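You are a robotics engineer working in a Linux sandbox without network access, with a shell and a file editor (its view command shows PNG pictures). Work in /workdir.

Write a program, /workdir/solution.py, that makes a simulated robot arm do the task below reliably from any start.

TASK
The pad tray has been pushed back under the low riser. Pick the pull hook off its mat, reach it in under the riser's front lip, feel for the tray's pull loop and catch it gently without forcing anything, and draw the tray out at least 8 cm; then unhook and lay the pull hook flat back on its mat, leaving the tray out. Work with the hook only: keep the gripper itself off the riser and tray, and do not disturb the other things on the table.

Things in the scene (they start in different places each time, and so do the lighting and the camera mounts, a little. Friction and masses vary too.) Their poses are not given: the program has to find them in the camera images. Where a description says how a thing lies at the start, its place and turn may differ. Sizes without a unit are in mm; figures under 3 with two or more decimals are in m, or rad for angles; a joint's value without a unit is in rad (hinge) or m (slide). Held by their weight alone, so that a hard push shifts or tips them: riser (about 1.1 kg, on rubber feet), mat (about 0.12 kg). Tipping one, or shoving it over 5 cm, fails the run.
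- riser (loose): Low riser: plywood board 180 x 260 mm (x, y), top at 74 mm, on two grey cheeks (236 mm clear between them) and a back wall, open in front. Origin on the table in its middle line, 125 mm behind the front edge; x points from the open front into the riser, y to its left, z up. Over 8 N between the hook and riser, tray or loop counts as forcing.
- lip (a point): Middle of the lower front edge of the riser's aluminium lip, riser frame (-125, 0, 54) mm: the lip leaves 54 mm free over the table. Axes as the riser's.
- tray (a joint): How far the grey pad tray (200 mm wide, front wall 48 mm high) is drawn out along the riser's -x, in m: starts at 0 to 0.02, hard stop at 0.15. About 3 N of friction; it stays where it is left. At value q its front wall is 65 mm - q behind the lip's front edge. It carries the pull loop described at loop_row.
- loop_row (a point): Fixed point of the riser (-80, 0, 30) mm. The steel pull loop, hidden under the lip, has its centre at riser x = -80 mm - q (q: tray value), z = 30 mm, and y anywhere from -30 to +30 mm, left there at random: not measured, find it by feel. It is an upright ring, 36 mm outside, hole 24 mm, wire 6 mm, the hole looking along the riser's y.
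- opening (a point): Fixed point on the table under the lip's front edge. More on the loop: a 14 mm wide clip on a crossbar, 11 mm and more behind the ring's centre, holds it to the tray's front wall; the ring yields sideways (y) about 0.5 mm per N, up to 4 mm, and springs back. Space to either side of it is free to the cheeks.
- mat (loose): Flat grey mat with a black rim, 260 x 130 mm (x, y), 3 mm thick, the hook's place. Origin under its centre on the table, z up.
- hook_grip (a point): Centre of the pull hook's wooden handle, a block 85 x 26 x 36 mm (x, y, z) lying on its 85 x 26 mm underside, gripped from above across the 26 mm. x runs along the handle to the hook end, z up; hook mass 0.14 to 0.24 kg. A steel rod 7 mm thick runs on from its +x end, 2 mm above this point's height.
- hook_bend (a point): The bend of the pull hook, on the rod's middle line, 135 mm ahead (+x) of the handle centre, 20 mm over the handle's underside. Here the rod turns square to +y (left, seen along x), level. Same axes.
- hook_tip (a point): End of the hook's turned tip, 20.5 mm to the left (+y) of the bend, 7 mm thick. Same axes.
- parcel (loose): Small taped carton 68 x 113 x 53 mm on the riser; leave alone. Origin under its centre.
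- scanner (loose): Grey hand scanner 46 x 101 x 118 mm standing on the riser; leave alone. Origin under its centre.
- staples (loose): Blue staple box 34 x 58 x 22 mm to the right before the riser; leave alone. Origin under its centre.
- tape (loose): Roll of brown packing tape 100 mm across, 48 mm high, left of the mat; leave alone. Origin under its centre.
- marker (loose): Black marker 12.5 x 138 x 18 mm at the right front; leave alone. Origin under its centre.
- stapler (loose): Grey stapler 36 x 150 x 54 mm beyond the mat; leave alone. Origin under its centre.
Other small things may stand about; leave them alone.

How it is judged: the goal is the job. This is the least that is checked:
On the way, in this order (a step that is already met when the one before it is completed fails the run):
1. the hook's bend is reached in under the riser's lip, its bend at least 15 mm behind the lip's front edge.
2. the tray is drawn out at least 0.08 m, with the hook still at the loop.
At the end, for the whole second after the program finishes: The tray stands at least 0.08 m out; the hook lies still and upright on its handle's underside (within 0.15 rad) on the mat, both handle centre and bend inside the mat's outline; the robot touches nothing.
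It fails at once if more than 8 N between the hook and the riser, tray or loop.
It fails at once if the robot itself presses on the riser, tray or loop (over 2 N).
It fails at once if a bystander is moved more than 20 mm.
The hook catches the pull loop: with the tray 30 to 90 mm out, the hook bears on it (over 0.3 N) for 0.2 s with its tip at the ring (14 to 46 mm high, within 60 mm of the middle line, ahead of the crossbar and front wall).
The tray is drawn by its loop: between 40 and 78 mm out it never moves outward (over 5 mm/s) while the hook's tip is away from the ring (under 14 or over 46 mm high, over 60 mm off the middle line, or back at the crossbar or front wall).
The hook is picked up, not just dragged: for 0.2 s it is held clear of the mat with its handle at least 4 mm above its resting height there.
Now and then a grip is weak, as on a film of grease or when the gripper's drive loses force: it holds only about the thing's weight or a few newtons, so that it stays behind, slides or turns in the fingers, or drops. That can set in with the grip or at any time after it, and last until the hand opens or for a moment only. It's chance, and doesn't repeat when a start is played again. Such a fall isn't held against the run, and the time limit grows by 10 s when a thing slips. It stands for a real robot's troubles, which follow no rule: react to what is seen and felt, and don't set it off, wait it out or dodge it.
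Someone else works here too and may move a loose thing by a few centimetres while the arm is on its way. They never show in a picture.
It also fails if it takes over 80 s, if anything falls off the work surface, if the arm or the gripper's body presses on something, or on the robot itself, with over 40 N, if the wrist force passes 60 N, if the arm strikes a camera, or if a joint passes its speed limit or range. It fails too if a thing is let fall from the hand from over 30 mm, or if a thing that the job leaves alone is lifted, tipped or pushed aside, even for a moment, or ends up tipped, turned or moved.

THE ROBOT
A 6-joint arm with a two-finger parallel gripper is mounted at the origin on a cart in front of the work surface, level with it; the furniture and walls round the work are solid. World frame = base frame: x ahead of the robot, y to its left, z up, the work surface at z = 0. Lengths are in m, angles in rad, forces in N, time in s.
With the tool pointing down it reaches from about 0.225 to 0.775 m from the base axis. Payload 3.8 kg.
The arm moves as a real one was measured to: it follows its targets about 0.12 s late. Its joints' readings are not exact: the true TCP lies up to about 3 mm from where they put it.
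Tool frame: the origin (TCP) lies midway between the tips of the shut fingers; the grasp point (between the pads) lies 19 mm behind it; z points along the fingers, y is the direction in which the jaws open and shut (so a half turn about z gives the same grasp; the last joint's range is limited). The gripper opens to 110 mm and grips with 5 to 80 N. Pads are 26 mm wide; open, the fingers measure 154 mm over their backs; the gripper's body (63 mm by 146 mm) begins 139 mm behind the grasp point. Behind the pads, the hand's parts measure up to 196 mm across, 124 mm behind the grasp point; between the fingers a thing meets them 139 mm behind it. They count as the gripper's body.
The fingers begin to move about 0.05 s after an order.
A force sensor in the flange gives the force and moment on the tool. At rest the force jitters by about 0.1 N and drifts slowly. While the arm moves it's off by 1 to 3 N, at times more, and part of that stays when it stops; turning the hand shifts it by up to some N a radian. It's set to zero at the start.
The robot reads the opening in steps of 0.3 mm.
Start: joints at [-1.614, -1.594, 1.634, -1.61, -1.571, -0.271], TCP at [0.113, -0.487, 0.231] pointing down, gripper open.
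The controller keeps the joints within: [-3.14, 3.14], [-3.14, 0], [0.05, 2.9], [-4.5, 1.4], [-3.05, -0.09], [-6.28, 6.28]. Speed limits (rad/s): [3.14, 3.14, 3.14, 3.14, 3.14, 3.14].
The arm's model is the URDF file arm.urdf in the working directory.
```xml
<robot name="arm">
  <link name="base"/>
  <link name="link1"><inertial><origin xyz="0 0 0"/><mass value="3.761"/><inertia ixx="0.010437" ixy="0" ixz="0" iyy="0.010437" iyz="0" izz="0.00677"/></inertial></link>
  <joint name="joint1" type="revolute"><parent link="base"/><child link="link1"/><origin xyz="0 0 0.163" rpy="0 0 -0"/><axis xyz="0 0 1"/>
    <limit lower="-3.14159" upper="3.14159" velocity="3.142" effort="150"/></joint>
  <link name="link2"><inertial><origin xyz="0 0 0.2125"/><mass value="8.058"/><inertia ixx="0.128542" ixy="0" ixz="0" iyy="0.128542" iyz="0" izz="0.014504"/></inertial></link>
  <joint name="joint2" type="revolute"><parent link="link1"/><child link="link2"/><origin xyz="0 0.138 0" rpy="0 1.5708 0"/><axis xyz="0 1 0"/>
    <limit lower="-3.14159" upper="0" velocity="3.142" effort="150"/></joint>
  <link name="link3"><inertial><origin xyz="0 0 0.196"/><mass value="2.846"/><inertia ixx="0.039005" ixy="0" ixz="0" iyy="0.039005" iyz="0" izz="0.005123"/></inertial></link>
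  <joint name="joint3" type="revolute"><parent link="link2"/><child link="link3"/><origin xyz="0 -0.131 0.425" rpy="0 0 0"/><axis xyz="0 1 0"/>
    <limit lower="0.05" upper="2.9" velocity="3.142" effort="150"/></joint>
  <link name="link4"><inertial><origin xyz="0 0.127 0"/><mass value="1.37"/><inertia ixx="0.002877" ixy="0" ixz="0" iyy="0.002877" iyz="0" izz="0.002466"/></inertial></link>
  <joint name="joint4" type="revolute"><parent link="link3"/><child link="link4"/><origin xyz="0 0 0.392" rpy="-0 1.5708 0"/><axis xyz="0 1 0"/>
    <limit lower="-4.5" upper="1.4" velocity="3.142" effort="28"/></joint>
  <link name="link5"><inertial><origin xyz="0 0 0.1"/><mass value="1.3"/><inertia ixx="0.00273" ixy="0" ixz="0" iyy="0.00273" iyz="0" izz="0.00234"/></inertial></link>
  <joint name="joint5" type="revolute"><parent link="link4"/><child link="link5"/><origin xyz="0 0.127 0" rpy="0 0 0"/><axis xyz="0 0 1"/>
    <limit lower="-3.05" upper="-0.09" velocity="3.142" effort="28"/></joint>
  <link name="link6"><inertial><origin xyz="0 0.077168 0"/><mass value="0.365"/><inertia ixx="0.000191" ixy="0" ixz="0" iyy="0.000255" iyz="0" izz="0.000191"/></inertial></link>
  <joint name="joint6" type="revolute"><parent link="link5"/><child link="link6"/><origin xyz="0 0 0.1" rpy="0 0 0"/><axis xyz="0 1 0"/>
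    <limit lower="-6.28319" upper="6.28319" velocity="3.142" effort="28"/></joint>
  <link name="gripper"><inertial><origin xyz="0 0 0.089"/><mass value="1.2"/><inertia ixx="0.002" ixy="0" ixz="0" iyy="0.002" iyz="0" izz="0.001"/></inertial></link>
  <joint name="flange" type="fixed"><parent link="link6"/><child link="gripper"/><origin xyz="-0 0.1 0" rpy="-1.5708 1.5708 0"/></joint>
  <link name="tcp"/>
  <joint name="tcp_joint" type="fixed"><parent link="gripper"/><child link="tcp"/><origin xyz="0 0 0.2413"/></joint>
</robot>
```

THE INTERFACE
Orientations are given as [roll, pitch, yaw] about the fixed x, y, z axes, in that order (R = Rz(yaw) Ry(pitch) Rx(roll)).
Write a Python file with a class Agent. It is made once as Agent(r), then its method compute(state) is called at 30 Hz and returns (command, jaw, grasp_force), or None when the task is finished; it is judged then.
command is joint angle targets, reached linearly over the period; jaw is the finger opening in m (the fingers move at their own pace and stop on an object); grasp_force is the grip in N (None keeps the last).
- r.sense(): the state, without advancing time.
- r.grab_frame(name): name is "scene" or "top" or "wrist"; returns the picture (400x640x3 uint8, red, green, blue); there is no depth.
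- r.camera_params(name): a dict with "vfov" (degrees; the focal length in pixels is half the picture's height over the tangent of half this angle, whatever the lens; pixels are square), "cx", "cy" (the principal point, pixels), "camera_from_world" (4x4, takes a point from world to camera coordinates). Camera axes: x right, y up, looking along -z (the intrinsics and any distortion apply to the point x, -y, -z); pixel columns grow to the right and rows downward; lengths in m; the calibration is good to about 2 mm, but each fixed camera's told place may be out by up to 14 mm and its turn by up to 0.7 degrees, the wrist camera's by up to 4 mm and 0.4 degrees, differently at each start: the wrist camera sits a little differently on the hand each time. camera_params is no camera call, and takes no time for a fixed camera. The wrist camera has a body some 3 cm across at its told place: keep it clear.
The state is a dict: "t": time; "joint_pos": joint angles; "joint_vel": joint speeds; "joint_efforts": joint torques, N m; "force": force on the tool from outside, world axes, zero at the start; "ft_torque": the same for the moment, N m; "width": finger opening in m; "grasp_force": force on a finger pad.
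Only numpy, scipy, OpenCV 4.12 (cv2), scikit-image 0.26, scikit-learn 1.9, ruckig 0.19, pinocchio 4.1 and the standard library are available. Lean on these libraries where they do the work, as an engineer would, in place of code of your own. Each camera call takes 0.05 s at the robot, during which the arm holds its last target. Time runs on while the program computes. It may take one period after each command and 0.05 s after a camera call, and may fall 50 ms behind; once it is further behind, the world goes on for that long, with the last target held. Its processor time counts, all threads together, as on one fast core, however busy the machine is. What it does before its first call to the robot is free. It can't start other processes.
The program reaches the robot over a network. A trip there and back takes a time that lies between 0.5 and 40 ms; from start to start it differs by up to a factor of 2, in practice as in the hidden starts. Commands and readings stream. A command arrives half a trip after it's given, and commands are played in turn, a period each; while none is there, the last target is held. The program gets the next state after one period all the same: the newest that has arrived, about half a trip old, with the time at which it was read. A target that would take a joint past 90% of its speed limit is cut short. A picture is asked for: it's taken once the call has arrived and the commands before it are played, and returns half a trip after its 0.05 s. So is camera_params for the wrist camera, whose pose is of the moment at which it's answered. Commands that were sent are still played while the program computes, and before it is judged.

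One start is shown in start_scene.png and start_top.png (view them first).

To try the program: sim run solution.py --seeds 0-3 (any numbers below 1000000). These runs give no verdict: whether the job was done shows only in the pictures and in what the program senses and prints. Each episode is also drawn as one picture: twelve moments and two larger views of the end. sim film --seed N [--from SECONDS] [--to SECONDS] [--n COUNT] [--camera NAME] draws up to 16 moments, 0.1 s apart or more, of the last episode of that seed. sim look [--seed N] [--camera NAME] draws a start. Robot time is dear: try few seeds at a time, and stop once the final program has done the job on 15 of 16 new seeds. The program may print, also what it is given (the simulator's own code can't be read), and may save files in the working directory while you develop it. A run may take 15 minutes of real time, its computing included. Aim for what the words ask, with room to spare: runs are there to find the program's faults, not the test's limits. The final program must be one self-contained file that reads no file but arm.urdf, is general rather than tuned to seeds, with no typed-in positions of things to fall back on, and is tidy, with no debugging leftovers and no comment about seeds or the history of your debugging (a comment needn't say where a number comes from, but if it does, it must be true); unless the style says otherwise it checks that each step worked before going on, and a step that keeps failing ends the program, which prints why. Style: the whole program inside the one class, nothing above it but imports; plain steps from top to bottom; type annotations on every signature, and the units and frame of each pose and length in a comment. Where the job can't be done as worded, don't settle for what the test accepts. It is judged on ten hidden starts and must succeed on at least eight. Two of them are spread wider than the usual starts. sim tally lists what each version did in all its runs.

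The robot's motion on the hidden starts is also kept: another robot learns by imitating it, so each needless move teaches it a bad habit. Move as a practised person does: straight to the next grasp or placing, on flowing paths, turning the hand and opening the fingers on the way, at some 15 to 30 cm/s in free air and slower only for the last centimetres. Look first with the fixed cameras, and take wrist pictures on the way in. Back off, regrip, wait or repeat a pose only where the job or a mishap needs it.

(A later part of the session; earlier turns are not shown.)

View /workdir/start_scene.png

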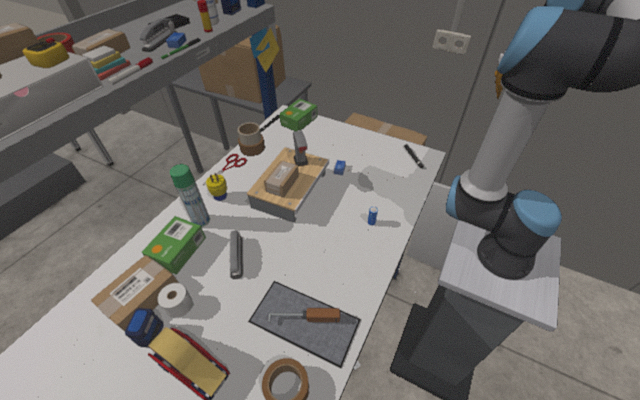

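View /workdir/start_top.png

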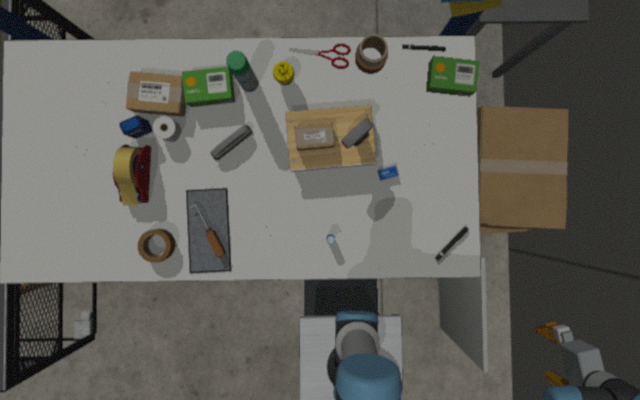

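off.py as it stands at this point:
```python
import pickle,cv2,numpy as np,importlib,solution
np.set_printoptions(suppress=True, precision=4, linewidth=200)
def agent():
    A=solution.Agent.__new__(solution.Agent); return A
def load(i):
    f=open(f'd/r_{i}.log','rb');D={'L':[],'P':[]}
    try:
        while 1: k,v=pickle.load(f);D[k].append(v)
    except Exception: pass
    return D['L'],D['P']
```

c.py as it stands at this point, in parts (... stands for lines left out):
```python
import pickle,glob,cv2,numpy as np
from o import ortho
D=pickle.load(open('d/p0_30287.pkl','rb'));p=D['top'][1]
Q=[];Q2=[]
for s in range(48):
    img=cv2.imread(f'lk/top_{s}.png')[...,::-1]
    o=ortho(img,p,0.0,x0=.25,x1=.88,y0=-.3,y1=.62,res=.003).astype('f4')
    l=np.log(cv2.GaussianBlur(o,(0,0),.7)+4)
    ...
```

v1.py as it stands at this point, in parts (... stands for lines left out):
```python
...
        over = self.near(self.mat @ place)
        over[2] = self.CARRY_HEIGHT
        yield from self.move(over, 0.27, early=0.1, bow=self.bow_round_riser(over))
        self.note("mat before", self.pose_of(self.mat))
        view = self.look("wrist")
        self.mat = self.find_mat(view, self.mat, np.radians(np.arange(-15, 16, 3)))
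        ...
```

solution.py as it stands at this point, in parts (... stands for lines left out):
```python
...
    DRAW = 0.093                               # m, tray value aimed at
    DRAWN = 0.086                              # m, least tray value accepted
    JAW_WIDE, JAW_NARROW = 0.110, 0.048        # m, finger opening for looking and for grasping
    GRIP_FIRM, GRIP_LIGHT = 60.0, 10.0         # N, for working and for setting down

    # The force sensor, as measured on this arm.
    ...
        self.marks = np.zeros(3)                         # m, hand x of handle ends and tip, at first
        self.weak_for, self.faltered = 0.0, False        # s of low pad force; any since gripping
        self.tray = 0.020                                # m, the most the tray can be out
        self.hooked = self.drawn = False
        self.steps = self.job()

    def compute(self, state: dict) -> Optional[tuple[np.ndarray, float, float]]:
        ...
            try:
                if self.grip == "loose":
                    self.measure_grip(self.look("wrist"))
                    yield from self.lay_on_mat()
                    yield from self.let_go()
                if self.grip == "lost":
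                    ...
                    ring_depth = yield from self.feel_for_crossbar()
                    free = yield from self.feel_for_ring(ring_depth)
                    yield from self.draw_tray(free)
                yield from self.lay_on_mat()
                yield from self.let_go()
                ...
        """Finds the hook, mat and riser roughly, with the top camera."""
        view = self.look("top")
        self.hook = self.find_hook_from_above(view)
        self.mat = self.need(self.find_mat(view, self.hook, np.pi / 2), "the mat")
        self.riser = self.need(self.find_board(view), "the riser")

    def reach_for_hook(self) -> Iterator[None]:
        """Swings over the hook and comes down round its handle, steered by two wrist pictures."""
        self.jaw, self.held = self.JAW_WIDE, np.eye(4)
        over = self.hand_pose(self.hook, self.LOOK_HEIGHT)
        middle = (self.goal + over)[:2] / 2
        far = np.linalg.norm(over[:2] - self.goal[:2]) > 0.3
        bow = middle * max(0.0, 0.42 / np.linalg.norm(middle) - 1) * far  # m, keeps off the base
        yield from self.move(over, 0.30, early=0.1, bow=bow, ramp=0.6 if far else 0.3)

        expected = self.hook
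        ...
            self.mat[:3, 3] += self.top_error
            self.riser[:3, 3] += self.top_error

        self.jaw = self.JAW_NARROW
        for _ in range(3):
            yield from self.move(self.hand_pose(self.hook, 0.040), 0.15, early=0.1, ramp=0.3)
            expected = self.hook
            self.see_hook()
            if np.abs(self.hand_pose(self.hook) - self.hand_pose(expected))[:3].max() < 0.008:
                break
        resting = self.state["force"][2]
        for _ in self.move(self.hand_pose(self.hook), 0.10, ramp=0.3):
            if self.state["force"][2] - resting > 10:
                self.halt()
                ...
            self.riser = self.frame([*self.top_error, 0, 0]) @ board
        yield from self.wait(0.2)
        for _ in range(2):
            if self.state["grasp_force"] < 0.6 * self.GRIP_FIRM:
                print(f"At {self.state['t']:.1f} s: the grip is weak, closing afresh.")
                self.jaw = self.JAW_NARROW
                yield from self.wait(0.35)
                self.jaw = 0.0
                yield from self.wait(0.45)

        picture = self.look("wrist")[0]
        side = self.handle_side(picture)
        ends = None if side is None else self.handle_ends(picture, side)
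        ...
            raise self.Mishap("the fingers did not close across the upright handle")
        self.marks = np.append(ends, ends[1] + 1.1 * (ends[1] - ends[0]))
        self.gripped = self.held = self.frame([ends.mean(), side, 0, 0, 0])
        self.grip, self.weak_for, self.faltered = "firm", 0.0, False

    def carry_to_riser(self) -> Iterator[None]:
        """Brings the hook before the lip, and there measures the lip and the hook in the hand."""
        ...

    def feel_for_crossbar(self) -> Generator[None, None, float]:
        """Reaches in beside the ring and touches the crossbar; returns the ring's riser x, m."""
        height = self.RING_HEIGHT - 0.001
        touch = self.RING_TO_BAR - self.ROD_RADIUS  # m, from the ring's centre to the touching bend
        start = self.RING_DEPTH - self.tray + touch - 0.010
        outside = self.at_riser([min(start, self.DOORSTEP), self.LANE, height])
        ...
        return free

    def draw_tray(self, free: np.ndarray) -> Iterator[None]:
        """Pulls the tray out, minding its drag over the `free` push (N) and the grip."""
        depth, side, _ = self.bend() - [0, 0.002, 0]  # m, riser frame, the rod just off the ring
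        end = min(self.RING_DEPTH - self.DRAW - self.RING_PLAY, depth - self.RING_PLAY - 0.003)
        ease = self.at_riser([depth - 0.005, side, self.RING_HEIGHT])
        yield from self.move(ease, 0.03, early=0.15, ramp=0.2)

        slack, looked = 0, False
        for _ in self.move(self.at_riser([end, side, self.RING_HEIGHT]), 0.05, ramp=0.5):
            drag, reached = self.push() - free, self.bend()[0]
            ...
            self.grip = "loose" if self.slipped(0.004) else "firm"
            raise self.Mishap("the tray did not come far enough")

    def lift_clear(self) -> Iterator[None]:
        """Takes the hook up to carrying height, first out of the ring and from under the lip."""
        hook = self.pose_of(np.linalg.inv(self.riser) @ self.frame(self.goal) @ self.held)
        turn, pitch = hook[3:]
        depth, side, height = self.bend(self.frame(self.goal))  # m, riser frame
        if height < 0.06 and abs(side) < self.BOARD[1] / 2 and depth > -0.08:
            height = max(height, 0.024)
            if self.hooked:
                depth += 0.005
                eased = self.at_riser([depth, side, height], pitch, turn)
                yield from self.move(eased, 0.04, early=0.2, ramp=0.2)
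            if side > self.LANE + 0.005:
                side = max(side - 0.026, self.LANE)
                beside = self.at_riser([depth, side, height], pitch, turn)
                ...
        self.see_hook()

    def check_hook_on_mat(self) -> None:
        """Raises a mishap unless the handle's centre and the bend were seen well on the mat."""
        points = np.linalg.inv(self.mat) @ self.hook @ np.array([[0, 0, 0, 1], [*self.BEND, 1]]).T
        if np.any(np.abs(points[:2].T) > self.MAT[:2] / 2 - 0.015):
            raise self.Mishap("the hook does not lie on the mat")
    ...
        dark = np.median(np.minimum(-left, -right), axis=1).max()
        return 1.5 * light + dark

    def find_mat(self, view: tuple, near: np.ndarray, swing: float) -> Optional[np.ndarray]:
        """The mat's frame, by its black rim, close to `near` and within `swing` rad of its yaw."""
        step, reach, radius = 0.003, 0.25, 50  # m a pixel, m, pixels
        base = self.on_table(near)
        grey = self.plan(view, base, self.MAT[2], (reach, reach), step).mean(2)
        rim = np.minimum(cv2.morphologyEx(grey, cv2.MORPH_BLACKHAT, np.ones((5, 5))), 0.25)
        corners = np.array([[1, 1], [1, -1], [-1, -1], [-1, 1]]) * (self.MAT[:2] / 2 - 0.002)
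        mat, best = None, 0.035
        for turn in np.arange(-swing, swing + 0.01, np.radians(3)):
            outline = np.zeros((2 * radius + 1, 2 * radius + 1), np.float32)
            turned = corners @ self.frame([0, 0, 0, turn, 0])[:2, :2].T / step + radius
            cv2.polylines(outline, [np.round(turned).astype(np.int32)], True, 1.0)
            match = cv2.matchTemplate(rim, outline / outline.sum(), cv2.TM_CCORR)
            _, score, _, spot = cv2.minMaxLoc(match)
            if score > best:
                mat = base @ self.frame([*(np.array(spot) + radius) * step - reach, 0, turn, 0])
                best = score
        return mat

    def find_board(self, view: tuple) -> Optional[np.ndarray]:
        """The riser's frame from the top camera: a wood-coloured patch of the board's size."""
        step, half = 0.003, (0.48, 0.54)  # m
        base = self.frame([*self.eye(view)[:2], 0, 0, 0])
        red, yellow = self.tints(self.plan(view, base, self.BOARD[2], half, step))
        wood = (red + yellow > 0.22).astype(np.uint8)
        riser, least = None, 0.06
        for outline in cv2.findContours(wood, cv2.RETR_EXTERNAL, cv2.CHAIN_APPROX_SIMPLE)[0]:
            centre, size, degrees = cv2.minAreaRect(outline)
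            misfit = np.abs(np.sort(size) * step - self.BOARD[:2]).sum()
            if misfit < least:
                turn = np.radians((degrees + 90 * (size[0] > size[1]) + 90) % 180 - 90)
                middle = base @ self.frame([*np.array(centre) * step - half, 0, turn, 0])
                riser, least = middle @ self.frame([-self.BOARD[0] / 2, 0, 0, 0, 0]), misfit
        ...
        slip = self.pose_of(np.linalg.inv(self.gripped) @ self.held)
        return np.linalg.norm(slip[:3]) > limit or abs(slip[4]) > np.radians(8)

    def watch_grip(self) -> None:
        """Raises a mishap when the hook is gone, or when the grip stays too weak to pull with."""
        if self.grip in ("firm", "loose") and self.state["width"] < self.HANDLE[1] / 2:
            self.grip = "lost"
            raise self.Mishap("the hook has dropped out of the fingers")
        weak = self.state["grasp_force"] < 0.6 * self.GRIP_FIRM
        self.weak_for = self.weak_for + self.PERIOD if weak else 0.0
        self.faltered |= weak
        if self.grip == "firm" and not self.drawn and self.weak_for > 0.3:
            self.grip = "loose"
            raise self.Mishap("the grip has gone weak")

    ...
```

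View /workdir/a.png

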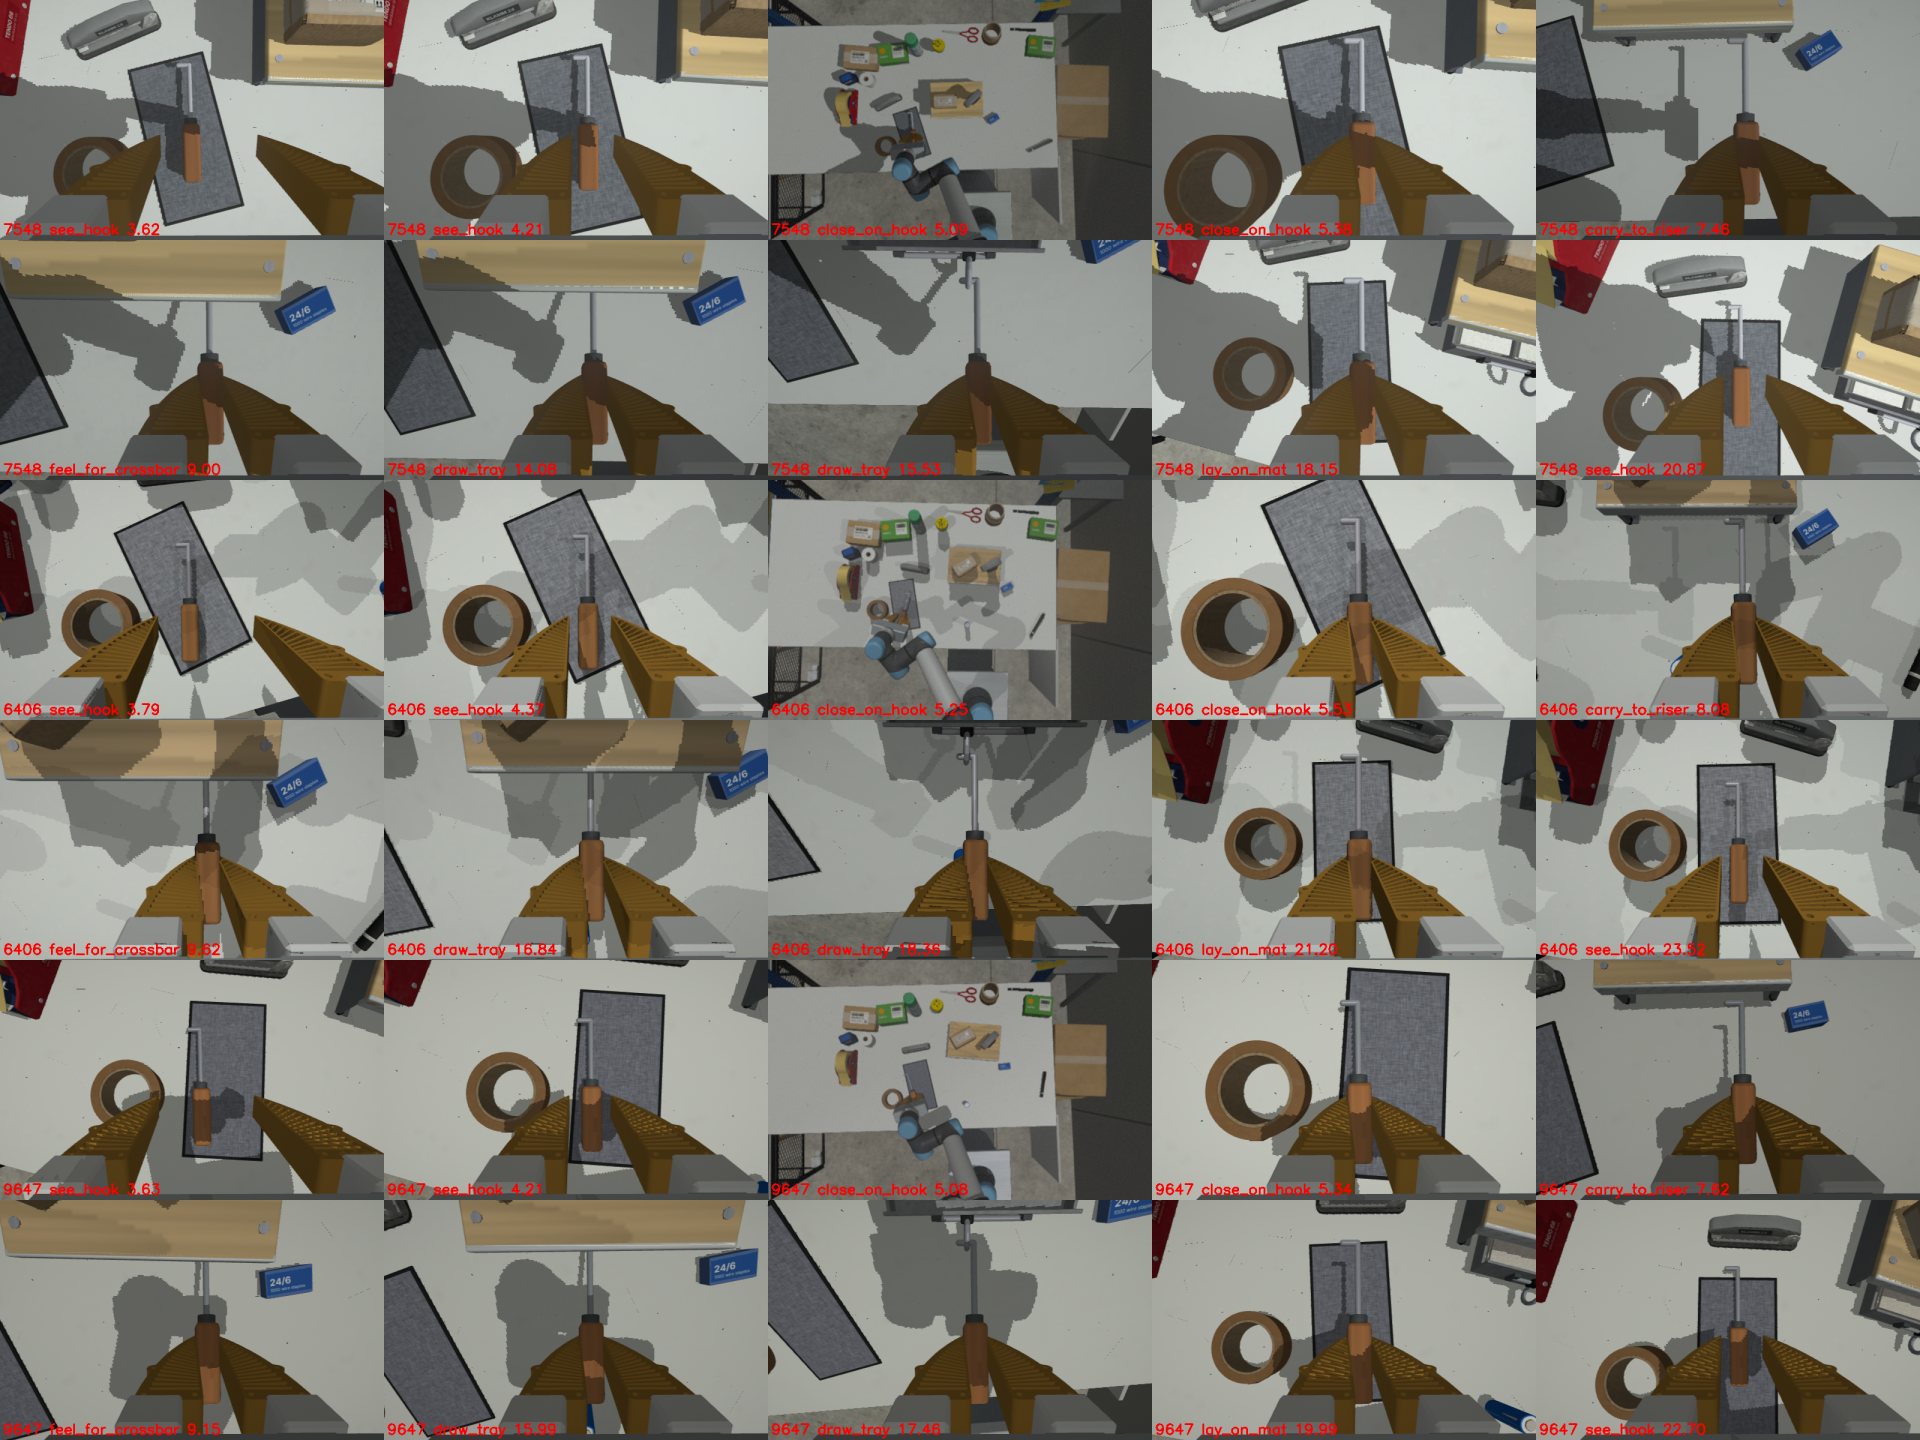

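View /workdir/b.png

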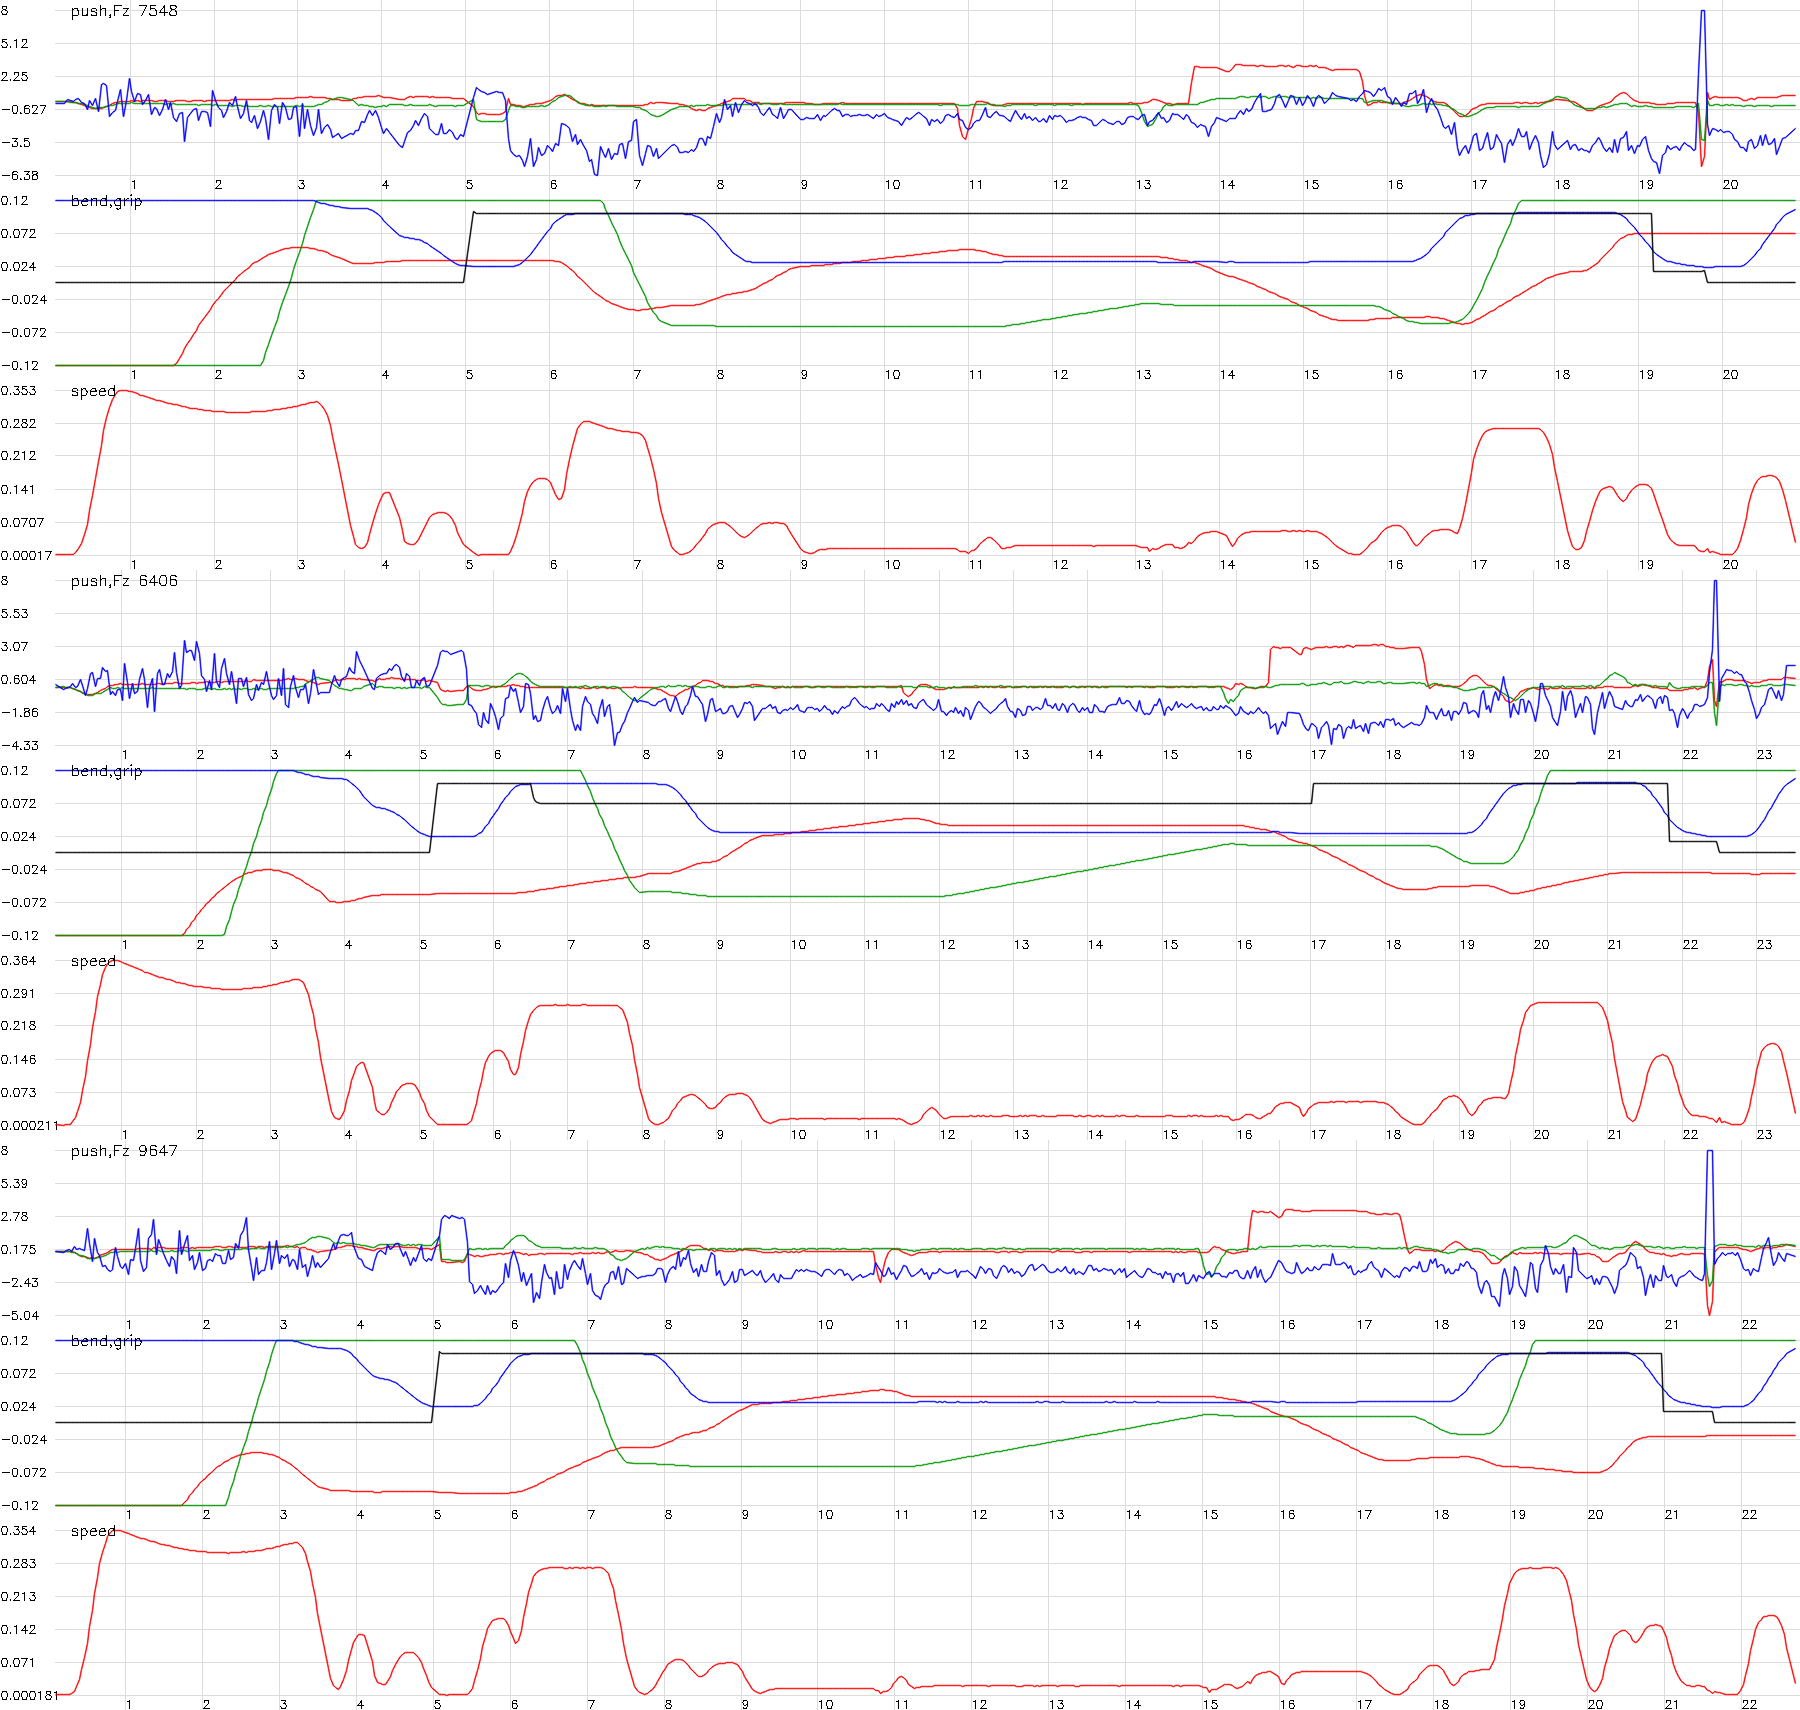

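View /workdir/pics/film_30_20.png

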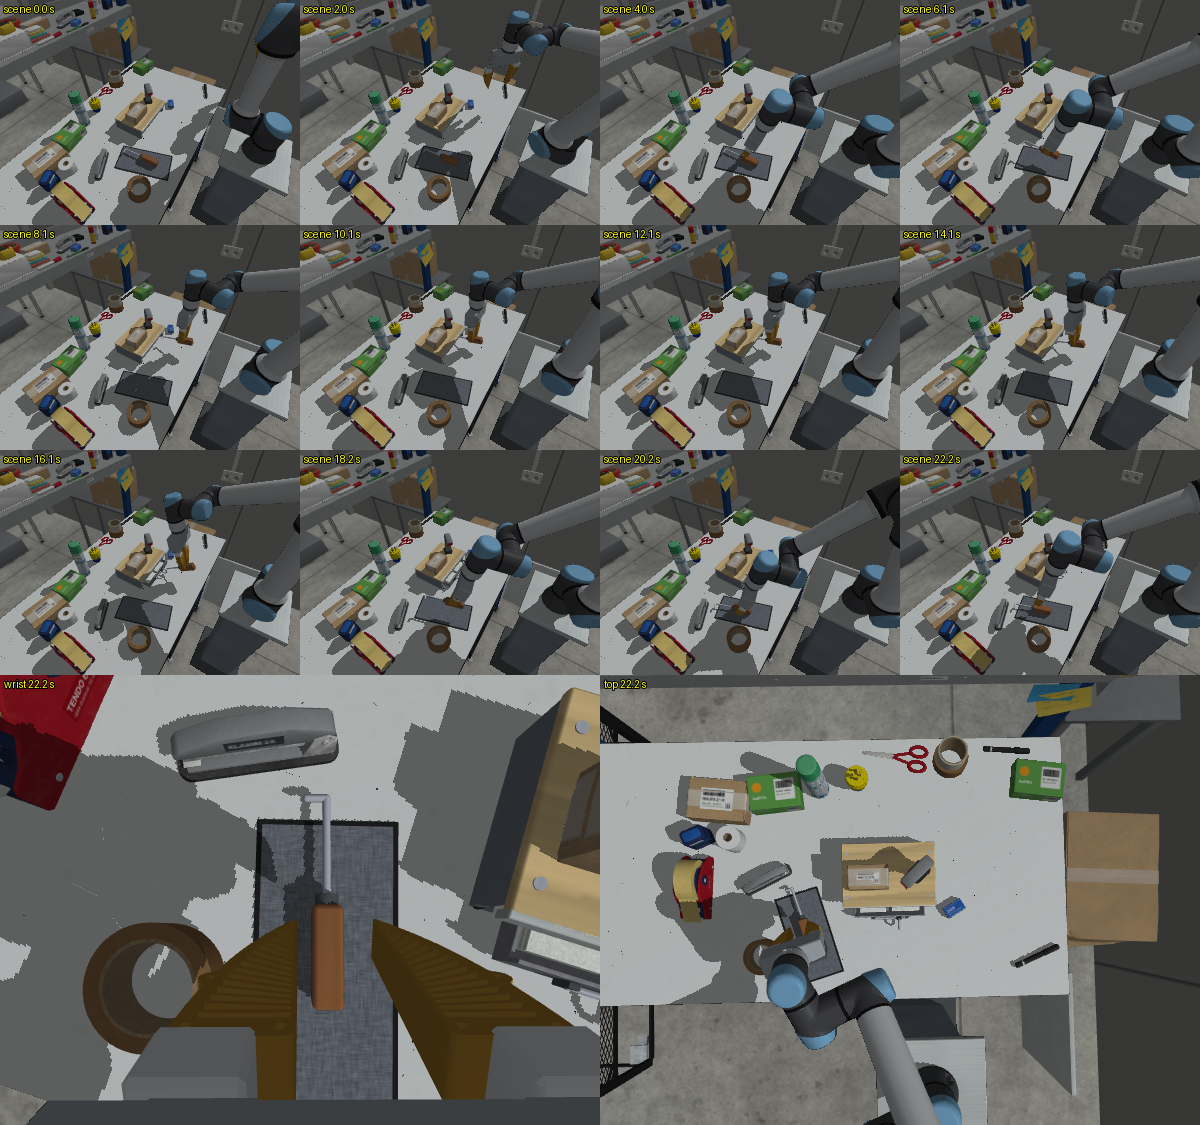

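```bash
cd /workdir; python - <<'E'
s=open('solution.py').read()
def rep(a,b):
    global s
    assert s.count(a)==1,a
    s=s.replace(a,b)
def between(a,b,new):
    global s
    i=s.index(a);j=s.index(b,i);s=s[:i]+new+s[j:]
between("    def find_mat(","    def find_board(",'''    def find_mat(self, view: tuple, near: np.ndarray, swing: float) -> Optional[np.ndarray]:
        """The mat's frame, close to `near` and within `swing` rad of its yaw.

        Its outline is a black rim with grey inside it and the brighter table outside.
        """
        step, reach, shift = 0.003, 0.24, 32  # m a pixel; m; pixels searched each way
        base = self.on_table(near)
        grey = self.plan(view, base, self.MAT[2], (reach, reach), step).mean(2)
        middle = len(grey) // 2
        half = np.round((self.MAT[:2] / 2 - 0.002) / step).astype(int)  # pixels, centre to rim
        offsets = np.arange(-shift, shift + 1)
        distance = np.hypot(*np.meshgrid(offsets, offsets)) * step
        mat, best = None, 0.2
        for turn in np.arange(-swing, swing + 0.01, np.radians(3)):
            turning = cv2.getRotationMatrix2D((middle, middle), np.degrees(turn), 1)
            turned = cv2.warpAffine(grey, turning, grey.shape, borderMode=cv2.BORDER_REPLICATE)
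            score = -0.3 * distance
            for along_x, sign in ((0, 1), (0, -1), (1, 1), (1, -1)):
                rim = turned if along_x else turned.T
                inner, outer = np.roll(rim, 3 * sign, axis=0), np.roll(rim, -3 * sign, axis=0)
                edge = np.clip(np.minimum(2 * (inner - rim), outer - inner), 0, 0.2) / 0.2
                edge = cv2.blur(edge, (2 * half[1 - along_x], 1))
                edge = edge[np.ix_(middle + offsets + sign * half[along_x], middle + offsets)]
                score = score + (edge if along_x else edge.T) / 4
            _, top, _, spot = cv2.minMaxLoc(score)
            if top > best:
                centre = self.frame([*offsets[list(spot)] * step, 0, 0, 0])
                mat, best = base @ self.frame([0, 0, 0, turn, 0]) @ centre, top
        return mat

''')
between('''        self.jaw = self.JAW_NARROW
        for _ in range(3):''','''        resting =''','''        self.jaw = self.JAW_NARROW
        if np.linalg.norm(self.hook[:2, 3] - expected[:2, 3]) > 0.025:
            yield from self.move(self.hand_pose(self.hook, 0.055), 0.15, early=0.1, ramp=0.3)
            self.see_hook()
        centred = self.hand_pose(self.hook, self.goal[2] - self.hook[2, 3])
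        yield from self.move(centred, 0.12, early=0.5, ramp=0.25)
''')
rep("for _ in self.move(self.hand_pose(self.hook), 0.10, ramp=0.3):","for _ in self.move(self.hand_pose(self.hook), 0.13, ramp=0.5):")
rep("steered by two wrist pictures","steered by the wrist camera")
rep("0.42 / np","0.38 / np")
rep("yield from self.move(over, 0.30, early=0.1, bow","yield from self.move(over, 0.28, early=0.15, bow")
rep("self.mat = self.need(self.find_mat(view, self.hook, np.pi / 2), \"the mat\")","middle = self.hook @ self.frame([0.045, 0, 0, 0, 0])  # halfway along the hook\n        self.mat = self.need(self.find_mat(view, middle, np.pi / 2), \"the mat\")")
rep('''were seen well on the mat."""
''','''are seen well on the mat."""
        self.mat = self.need(self.find_mat(self.look("wrist"), self.mat, np.radians(6)), "the mat")
''')
rep("60.0, 10.0 ","60.0, 7.0  ")
rep('''        if height < 0.06 and abs(side) < self.BOARD[1] / 2 and depth > -0.08:''','''        outermost = min(self.DOORSTEP, self.RING_DEPTH - self.tray - 0.020)
        if height < 0.06 and abs(side) < 0.11 and depth > outermost - 0.005:''')
rep("if side > self.LANE + 0.005:","if self.LANE + 0.005 < side < 0.04:")
# weak-grip policy
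rep('''        weak = self.state["grasp_force"] < 0.6 * self.GRIP_FIRM
        self.weak_for = self.weak_for + self.PERIOD if weak else 0.0
        self.faltered |= weak
        if self.grip == "firm" and not self.drawn and self.weak_for > 0.3:
''','''        self.weak_for = self.weak_for + self.PERIOD if self.weak() else 0.0
        self.faltered |= self.weak()
        if self.grip == "firm" and not (self.reached_in or self.drawn) and self.weak_for > 0.4:
''')
rep('''    def watch_grip(self) -> None:
        """Raises a mishap when the hook is gone, or when the grip stays too weak to pull with."""''','''    def weak(self) -> bool:
        """Whether the pads press with clearly less than the firm grip."""
        return self.state["grasp_force"] < 0.85 * self.GRIP_FIRM

    def watch_grip(self) -> None:
        """Raises a mishap if the hook is gone, or if the grip stays weak on the way to the riser."""''')
rep('''            if self.state["grasp_force"] < 0.6 * self.GRIP_FIRM:
''','''            if self.weak():
''')
rep("        self.hooked = self.drawn = False\n","        self.reached_in = self.hooked = self.drawn = False\n")
rep('''        self.grip, self.weak_for, self.faltered = "firm", 0.0, False
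''','''        self.grip, self.weak_for, self.faltered, self.reached_in = "firm", 0.0, False, False
''')
rep('''        height = self.RING_HEIGHT - 0.001
''','''        self.reached_in = True
        height = self.RING_HEIGHT - 0.001
''')
between("        slack, looked = 0, False","    def lift_clear",'''        out = self.at_riser([end, side, self.RING_HEIGHT])
        for _ in range(3):
            yield from self.pull(out, free)
            bearing = (self.push() - free)[0] > 1.0
            self.measure_grip(self.look("wrist"))
            tray = self.RING_DEPTH - self.RING_PLAY - self.bend()[0]  # m
            self.drawn = bearing and tray > self.DRAWN
            if self.drawn:
                return
            if not bearing or self.slipped(0.012):
                break
            out = self.goal - (self.DRAW - tray) * np.array([*self.riser[:3, 0], 0, 0])
        self.grip = "loose" if self.slipped(0.004) else "firm"
        raise self.Mishap("the tray did not come far enough")

    def pull(self, goal: np.ndarray, free: np.ndarray) -> Iterator[None]:
        """Pulls to the hand pose `goal`, minding the drag over the `free` push (N) and the grip."""
        start = looked_at = self.bend()[0]  # m, riser x
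        slack = 0
        for _ in self.move(goal, 0.05, ramp=0.5):
            drag, depth = self.push() - free, self.bend()[0]
            if drag[0] > 1.0:
                self.hooked, slack = True, 0
                self.tray = max(self.tray, self.RING_DEPTH - self.RING_PLAY - depth + 0.008)
            elif depth < start - 2 * self.RING_PLAY:
                slack += 1
            if np.linalg.norm(drag) > 6.0:
                self.halt()
                raise self.Mishap("the tray resists")
            # The hook is checked once under load, and again while there is reason for doubt.
            doubt = looked_at == start or self.weak() or self.slipped(0.003)
            if slack > 3 or doubt and depth < looked_at - 0.018:
                looked_at = depth
                self.measure_grip(self.look("wrist"))
                if self.slipped(0.012):
                    self.grip = "loose"
                    raise self.Mishap("the hook slides in the fingers")
                if slack > 3:
                    self.hooked = False
                    raise self.Mishap("the hook is not in the ring")
            yield

''')
rep('"""Pulls the tray out, minding its drag over the `free` push (N) and the grip."""','"""Draws the tray out; `free` is the `push` (N) with nothing on the hook."""')
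open('solution.py','w').write(s)
E
cat > t2.py <<'E'
from off import *
import time,glob,re
src=open('solution.py').read().replace("        return mat\n","        self.best=best;return mat\n");ns={};exec(src,ns);A=ns['Agent'].__new__(ns['Agent'])
D=pickle.load(open('d/p0_30287.pkl','rb'));cam=D['top'][1]
f=200/np.tan(np.radians(cam['vfov'])/2);Pm=np.array([[f,0,-cam['cx']],[0,-f,-cam['cy']],[0,0,-1]])@cam['camera_from_world'][:3]
I=[];sc=[]
def ln(im,Pm,F,pts,c):
    p=np.array([Pm@F@[*q,1] for q in pts]);cv2.polylines(im,[np.round(p[:,:2]/p[:,2:]).astype('i4')],0,c)
M=[(.13,.065,0),(.13,-.065,0),(-.13,-.065,0),(-.13,.065,0),(.13,.065,0)]
for s in range(48):
    im=cv2.imread(f'lk/top_{s}.png');v=(im[...,::-1].copy(),Pm);A.look=lambda n:v
    t=time.process_time();A.survey();t=time.process_time()-t;sc.append(A.best)
    ln(im,Pm,A.hook,[(0,0,0),(.135,0,0),(.135,.02,0)],(0,0,255));ln(im,Pm,A.mat,M,(0,255,0));ln(im,Pm,A.riser,[(.18,.13,.074),(0,.13,.074),(0,-.13,.074),(.18,-.13,.074)],(255,0,0))
    I.append(im[70:290,130:440])
print(t,np.sort(sc).round(2))
cv2.imwrite('a.png',np.vstack([np.hstack(I[i:i+6]) for i in range(0,48,6)]))
V=[]
for f in glob.glob('d/r_*.log'):
    L,P=load(f[4:-4]);V+=[(p['view'],p['mat']) for p in P if p['who']=='lay_on_mat']
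for f in glob.glob('d/r_*.pkl'):
    L,P,N=pickle.load(open(f,'rb'));m=[a[1] for t,a in N if a[0]=='mat before']
    if m: V+=[(p['view'],A.frame(m[0])) for p in P if p['who']=='lay_on_mat']
rng=np.random.default_rng(0)
for v,m in V:
    t=time.process_time();o=A.find_mat(v,m,np.radians(21));t=time.process_time()-t;b=A.best
    e=[]
    for k in range(12):
        o2=A.find_mat(v,m@A.frame([*rng.uniform(-.055,.055,2),0,rng.uniform(-.2,.2),0]),np.radians(21));e.append(1 if o2 is None else np.linalg.norm((o2-o)[:2,3]))
    print(A.pose_of(np.linalg.inv(m)@o)[[0,1,3]],round(b,2),round(t,3),round(max(e),3))
E
python t2.py
```

View /workdir/a.png

```text
0.04631554900000001 [0.38 0.38 0.39 0.41 0.43 0.44 0.44 0.44 0.45 0.45 0.45 0.45 0.45 0.45 0.45 0.45 0.46 0.46 0.46 0.46 0.46 0.46 0.47 0.47 0.47 0.47 0.47 0.47 0.47 0.47 0.47 0.47 0.47 0.47 0.47 0.47 0.47 0.48 0.48
 0.49 0.52 0.52 0.54 0.59 0.6  0.64 0.7  0.72]
[ 0.0002 -0.003   0.0524] 0.48 0.011 0.002
[-0.0002  0.003   0.0524] 0.47 0.011 0.003
[-0.    -0.006  0.   ] 0.49 0.01 0.003
[-0.003 -0.     0.   ] 0.59 0.01 0.003
[-0.012 -0.003  0.   ] 0.54 0.011 0.003
[-0.009 -0.003  0.   ] 0.71 0.011 0.003
[-0.006 -0.     0.   ] 0.5 0.011 0.003
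[-0.003  0.     0.   ] 0.57 0.01 0.002
[-0.     0.003  0.   ] 0.55 0.01 0.003
[0.003 0.    0.   ] 0.62 0.01 0.003
[ 0.0002 -0.003   0.0524] 0.51 0.01 0.004
[ 0.0033 -0.0058  0.0524] 0.46 0.01 0.003
[ 0.003 -0.003  0.   ] 0.58 0.01 0.003
[ 0.    -0.003  0.   ] 0.74 0.01 0.004
[-0.006  0.     0.   ] 0.5 0.01 0.003
[-0.006  0.     0.   ] 0.55 0.01 0.003
[ 0.    -0.006  0.   ] 0.51 0.01 0.005
[ 0.003 -0.009  0.   ] 0.66 0.01 0.005
[-0.003 -0.003  0.   ] 0.53 0.01 0.005
[-0.006 -0.003  0.   ] 0.56 0.01 0.006
[-0.      0.      0.0524] 0.5 0.01 0.003
[-0.0028 -0.0032  0.0524] 0.62 0.01 0.003
[0. 0. 0.] 0.46 0.011 0.003
[ 0.003 -0.003  0.   ] 0.58 0.01 0.005
[-0.003  0.003  0.   ] 0.58 0.01 0.004
[-0.003  0.     0.   ] 0.75 0.011 0.003
[ 0.0003 -0.003   0.1047] 0.39 0.01 0.003
[ 0.0002 -0.003   0.0524] 0.4 0.01 0.004
```

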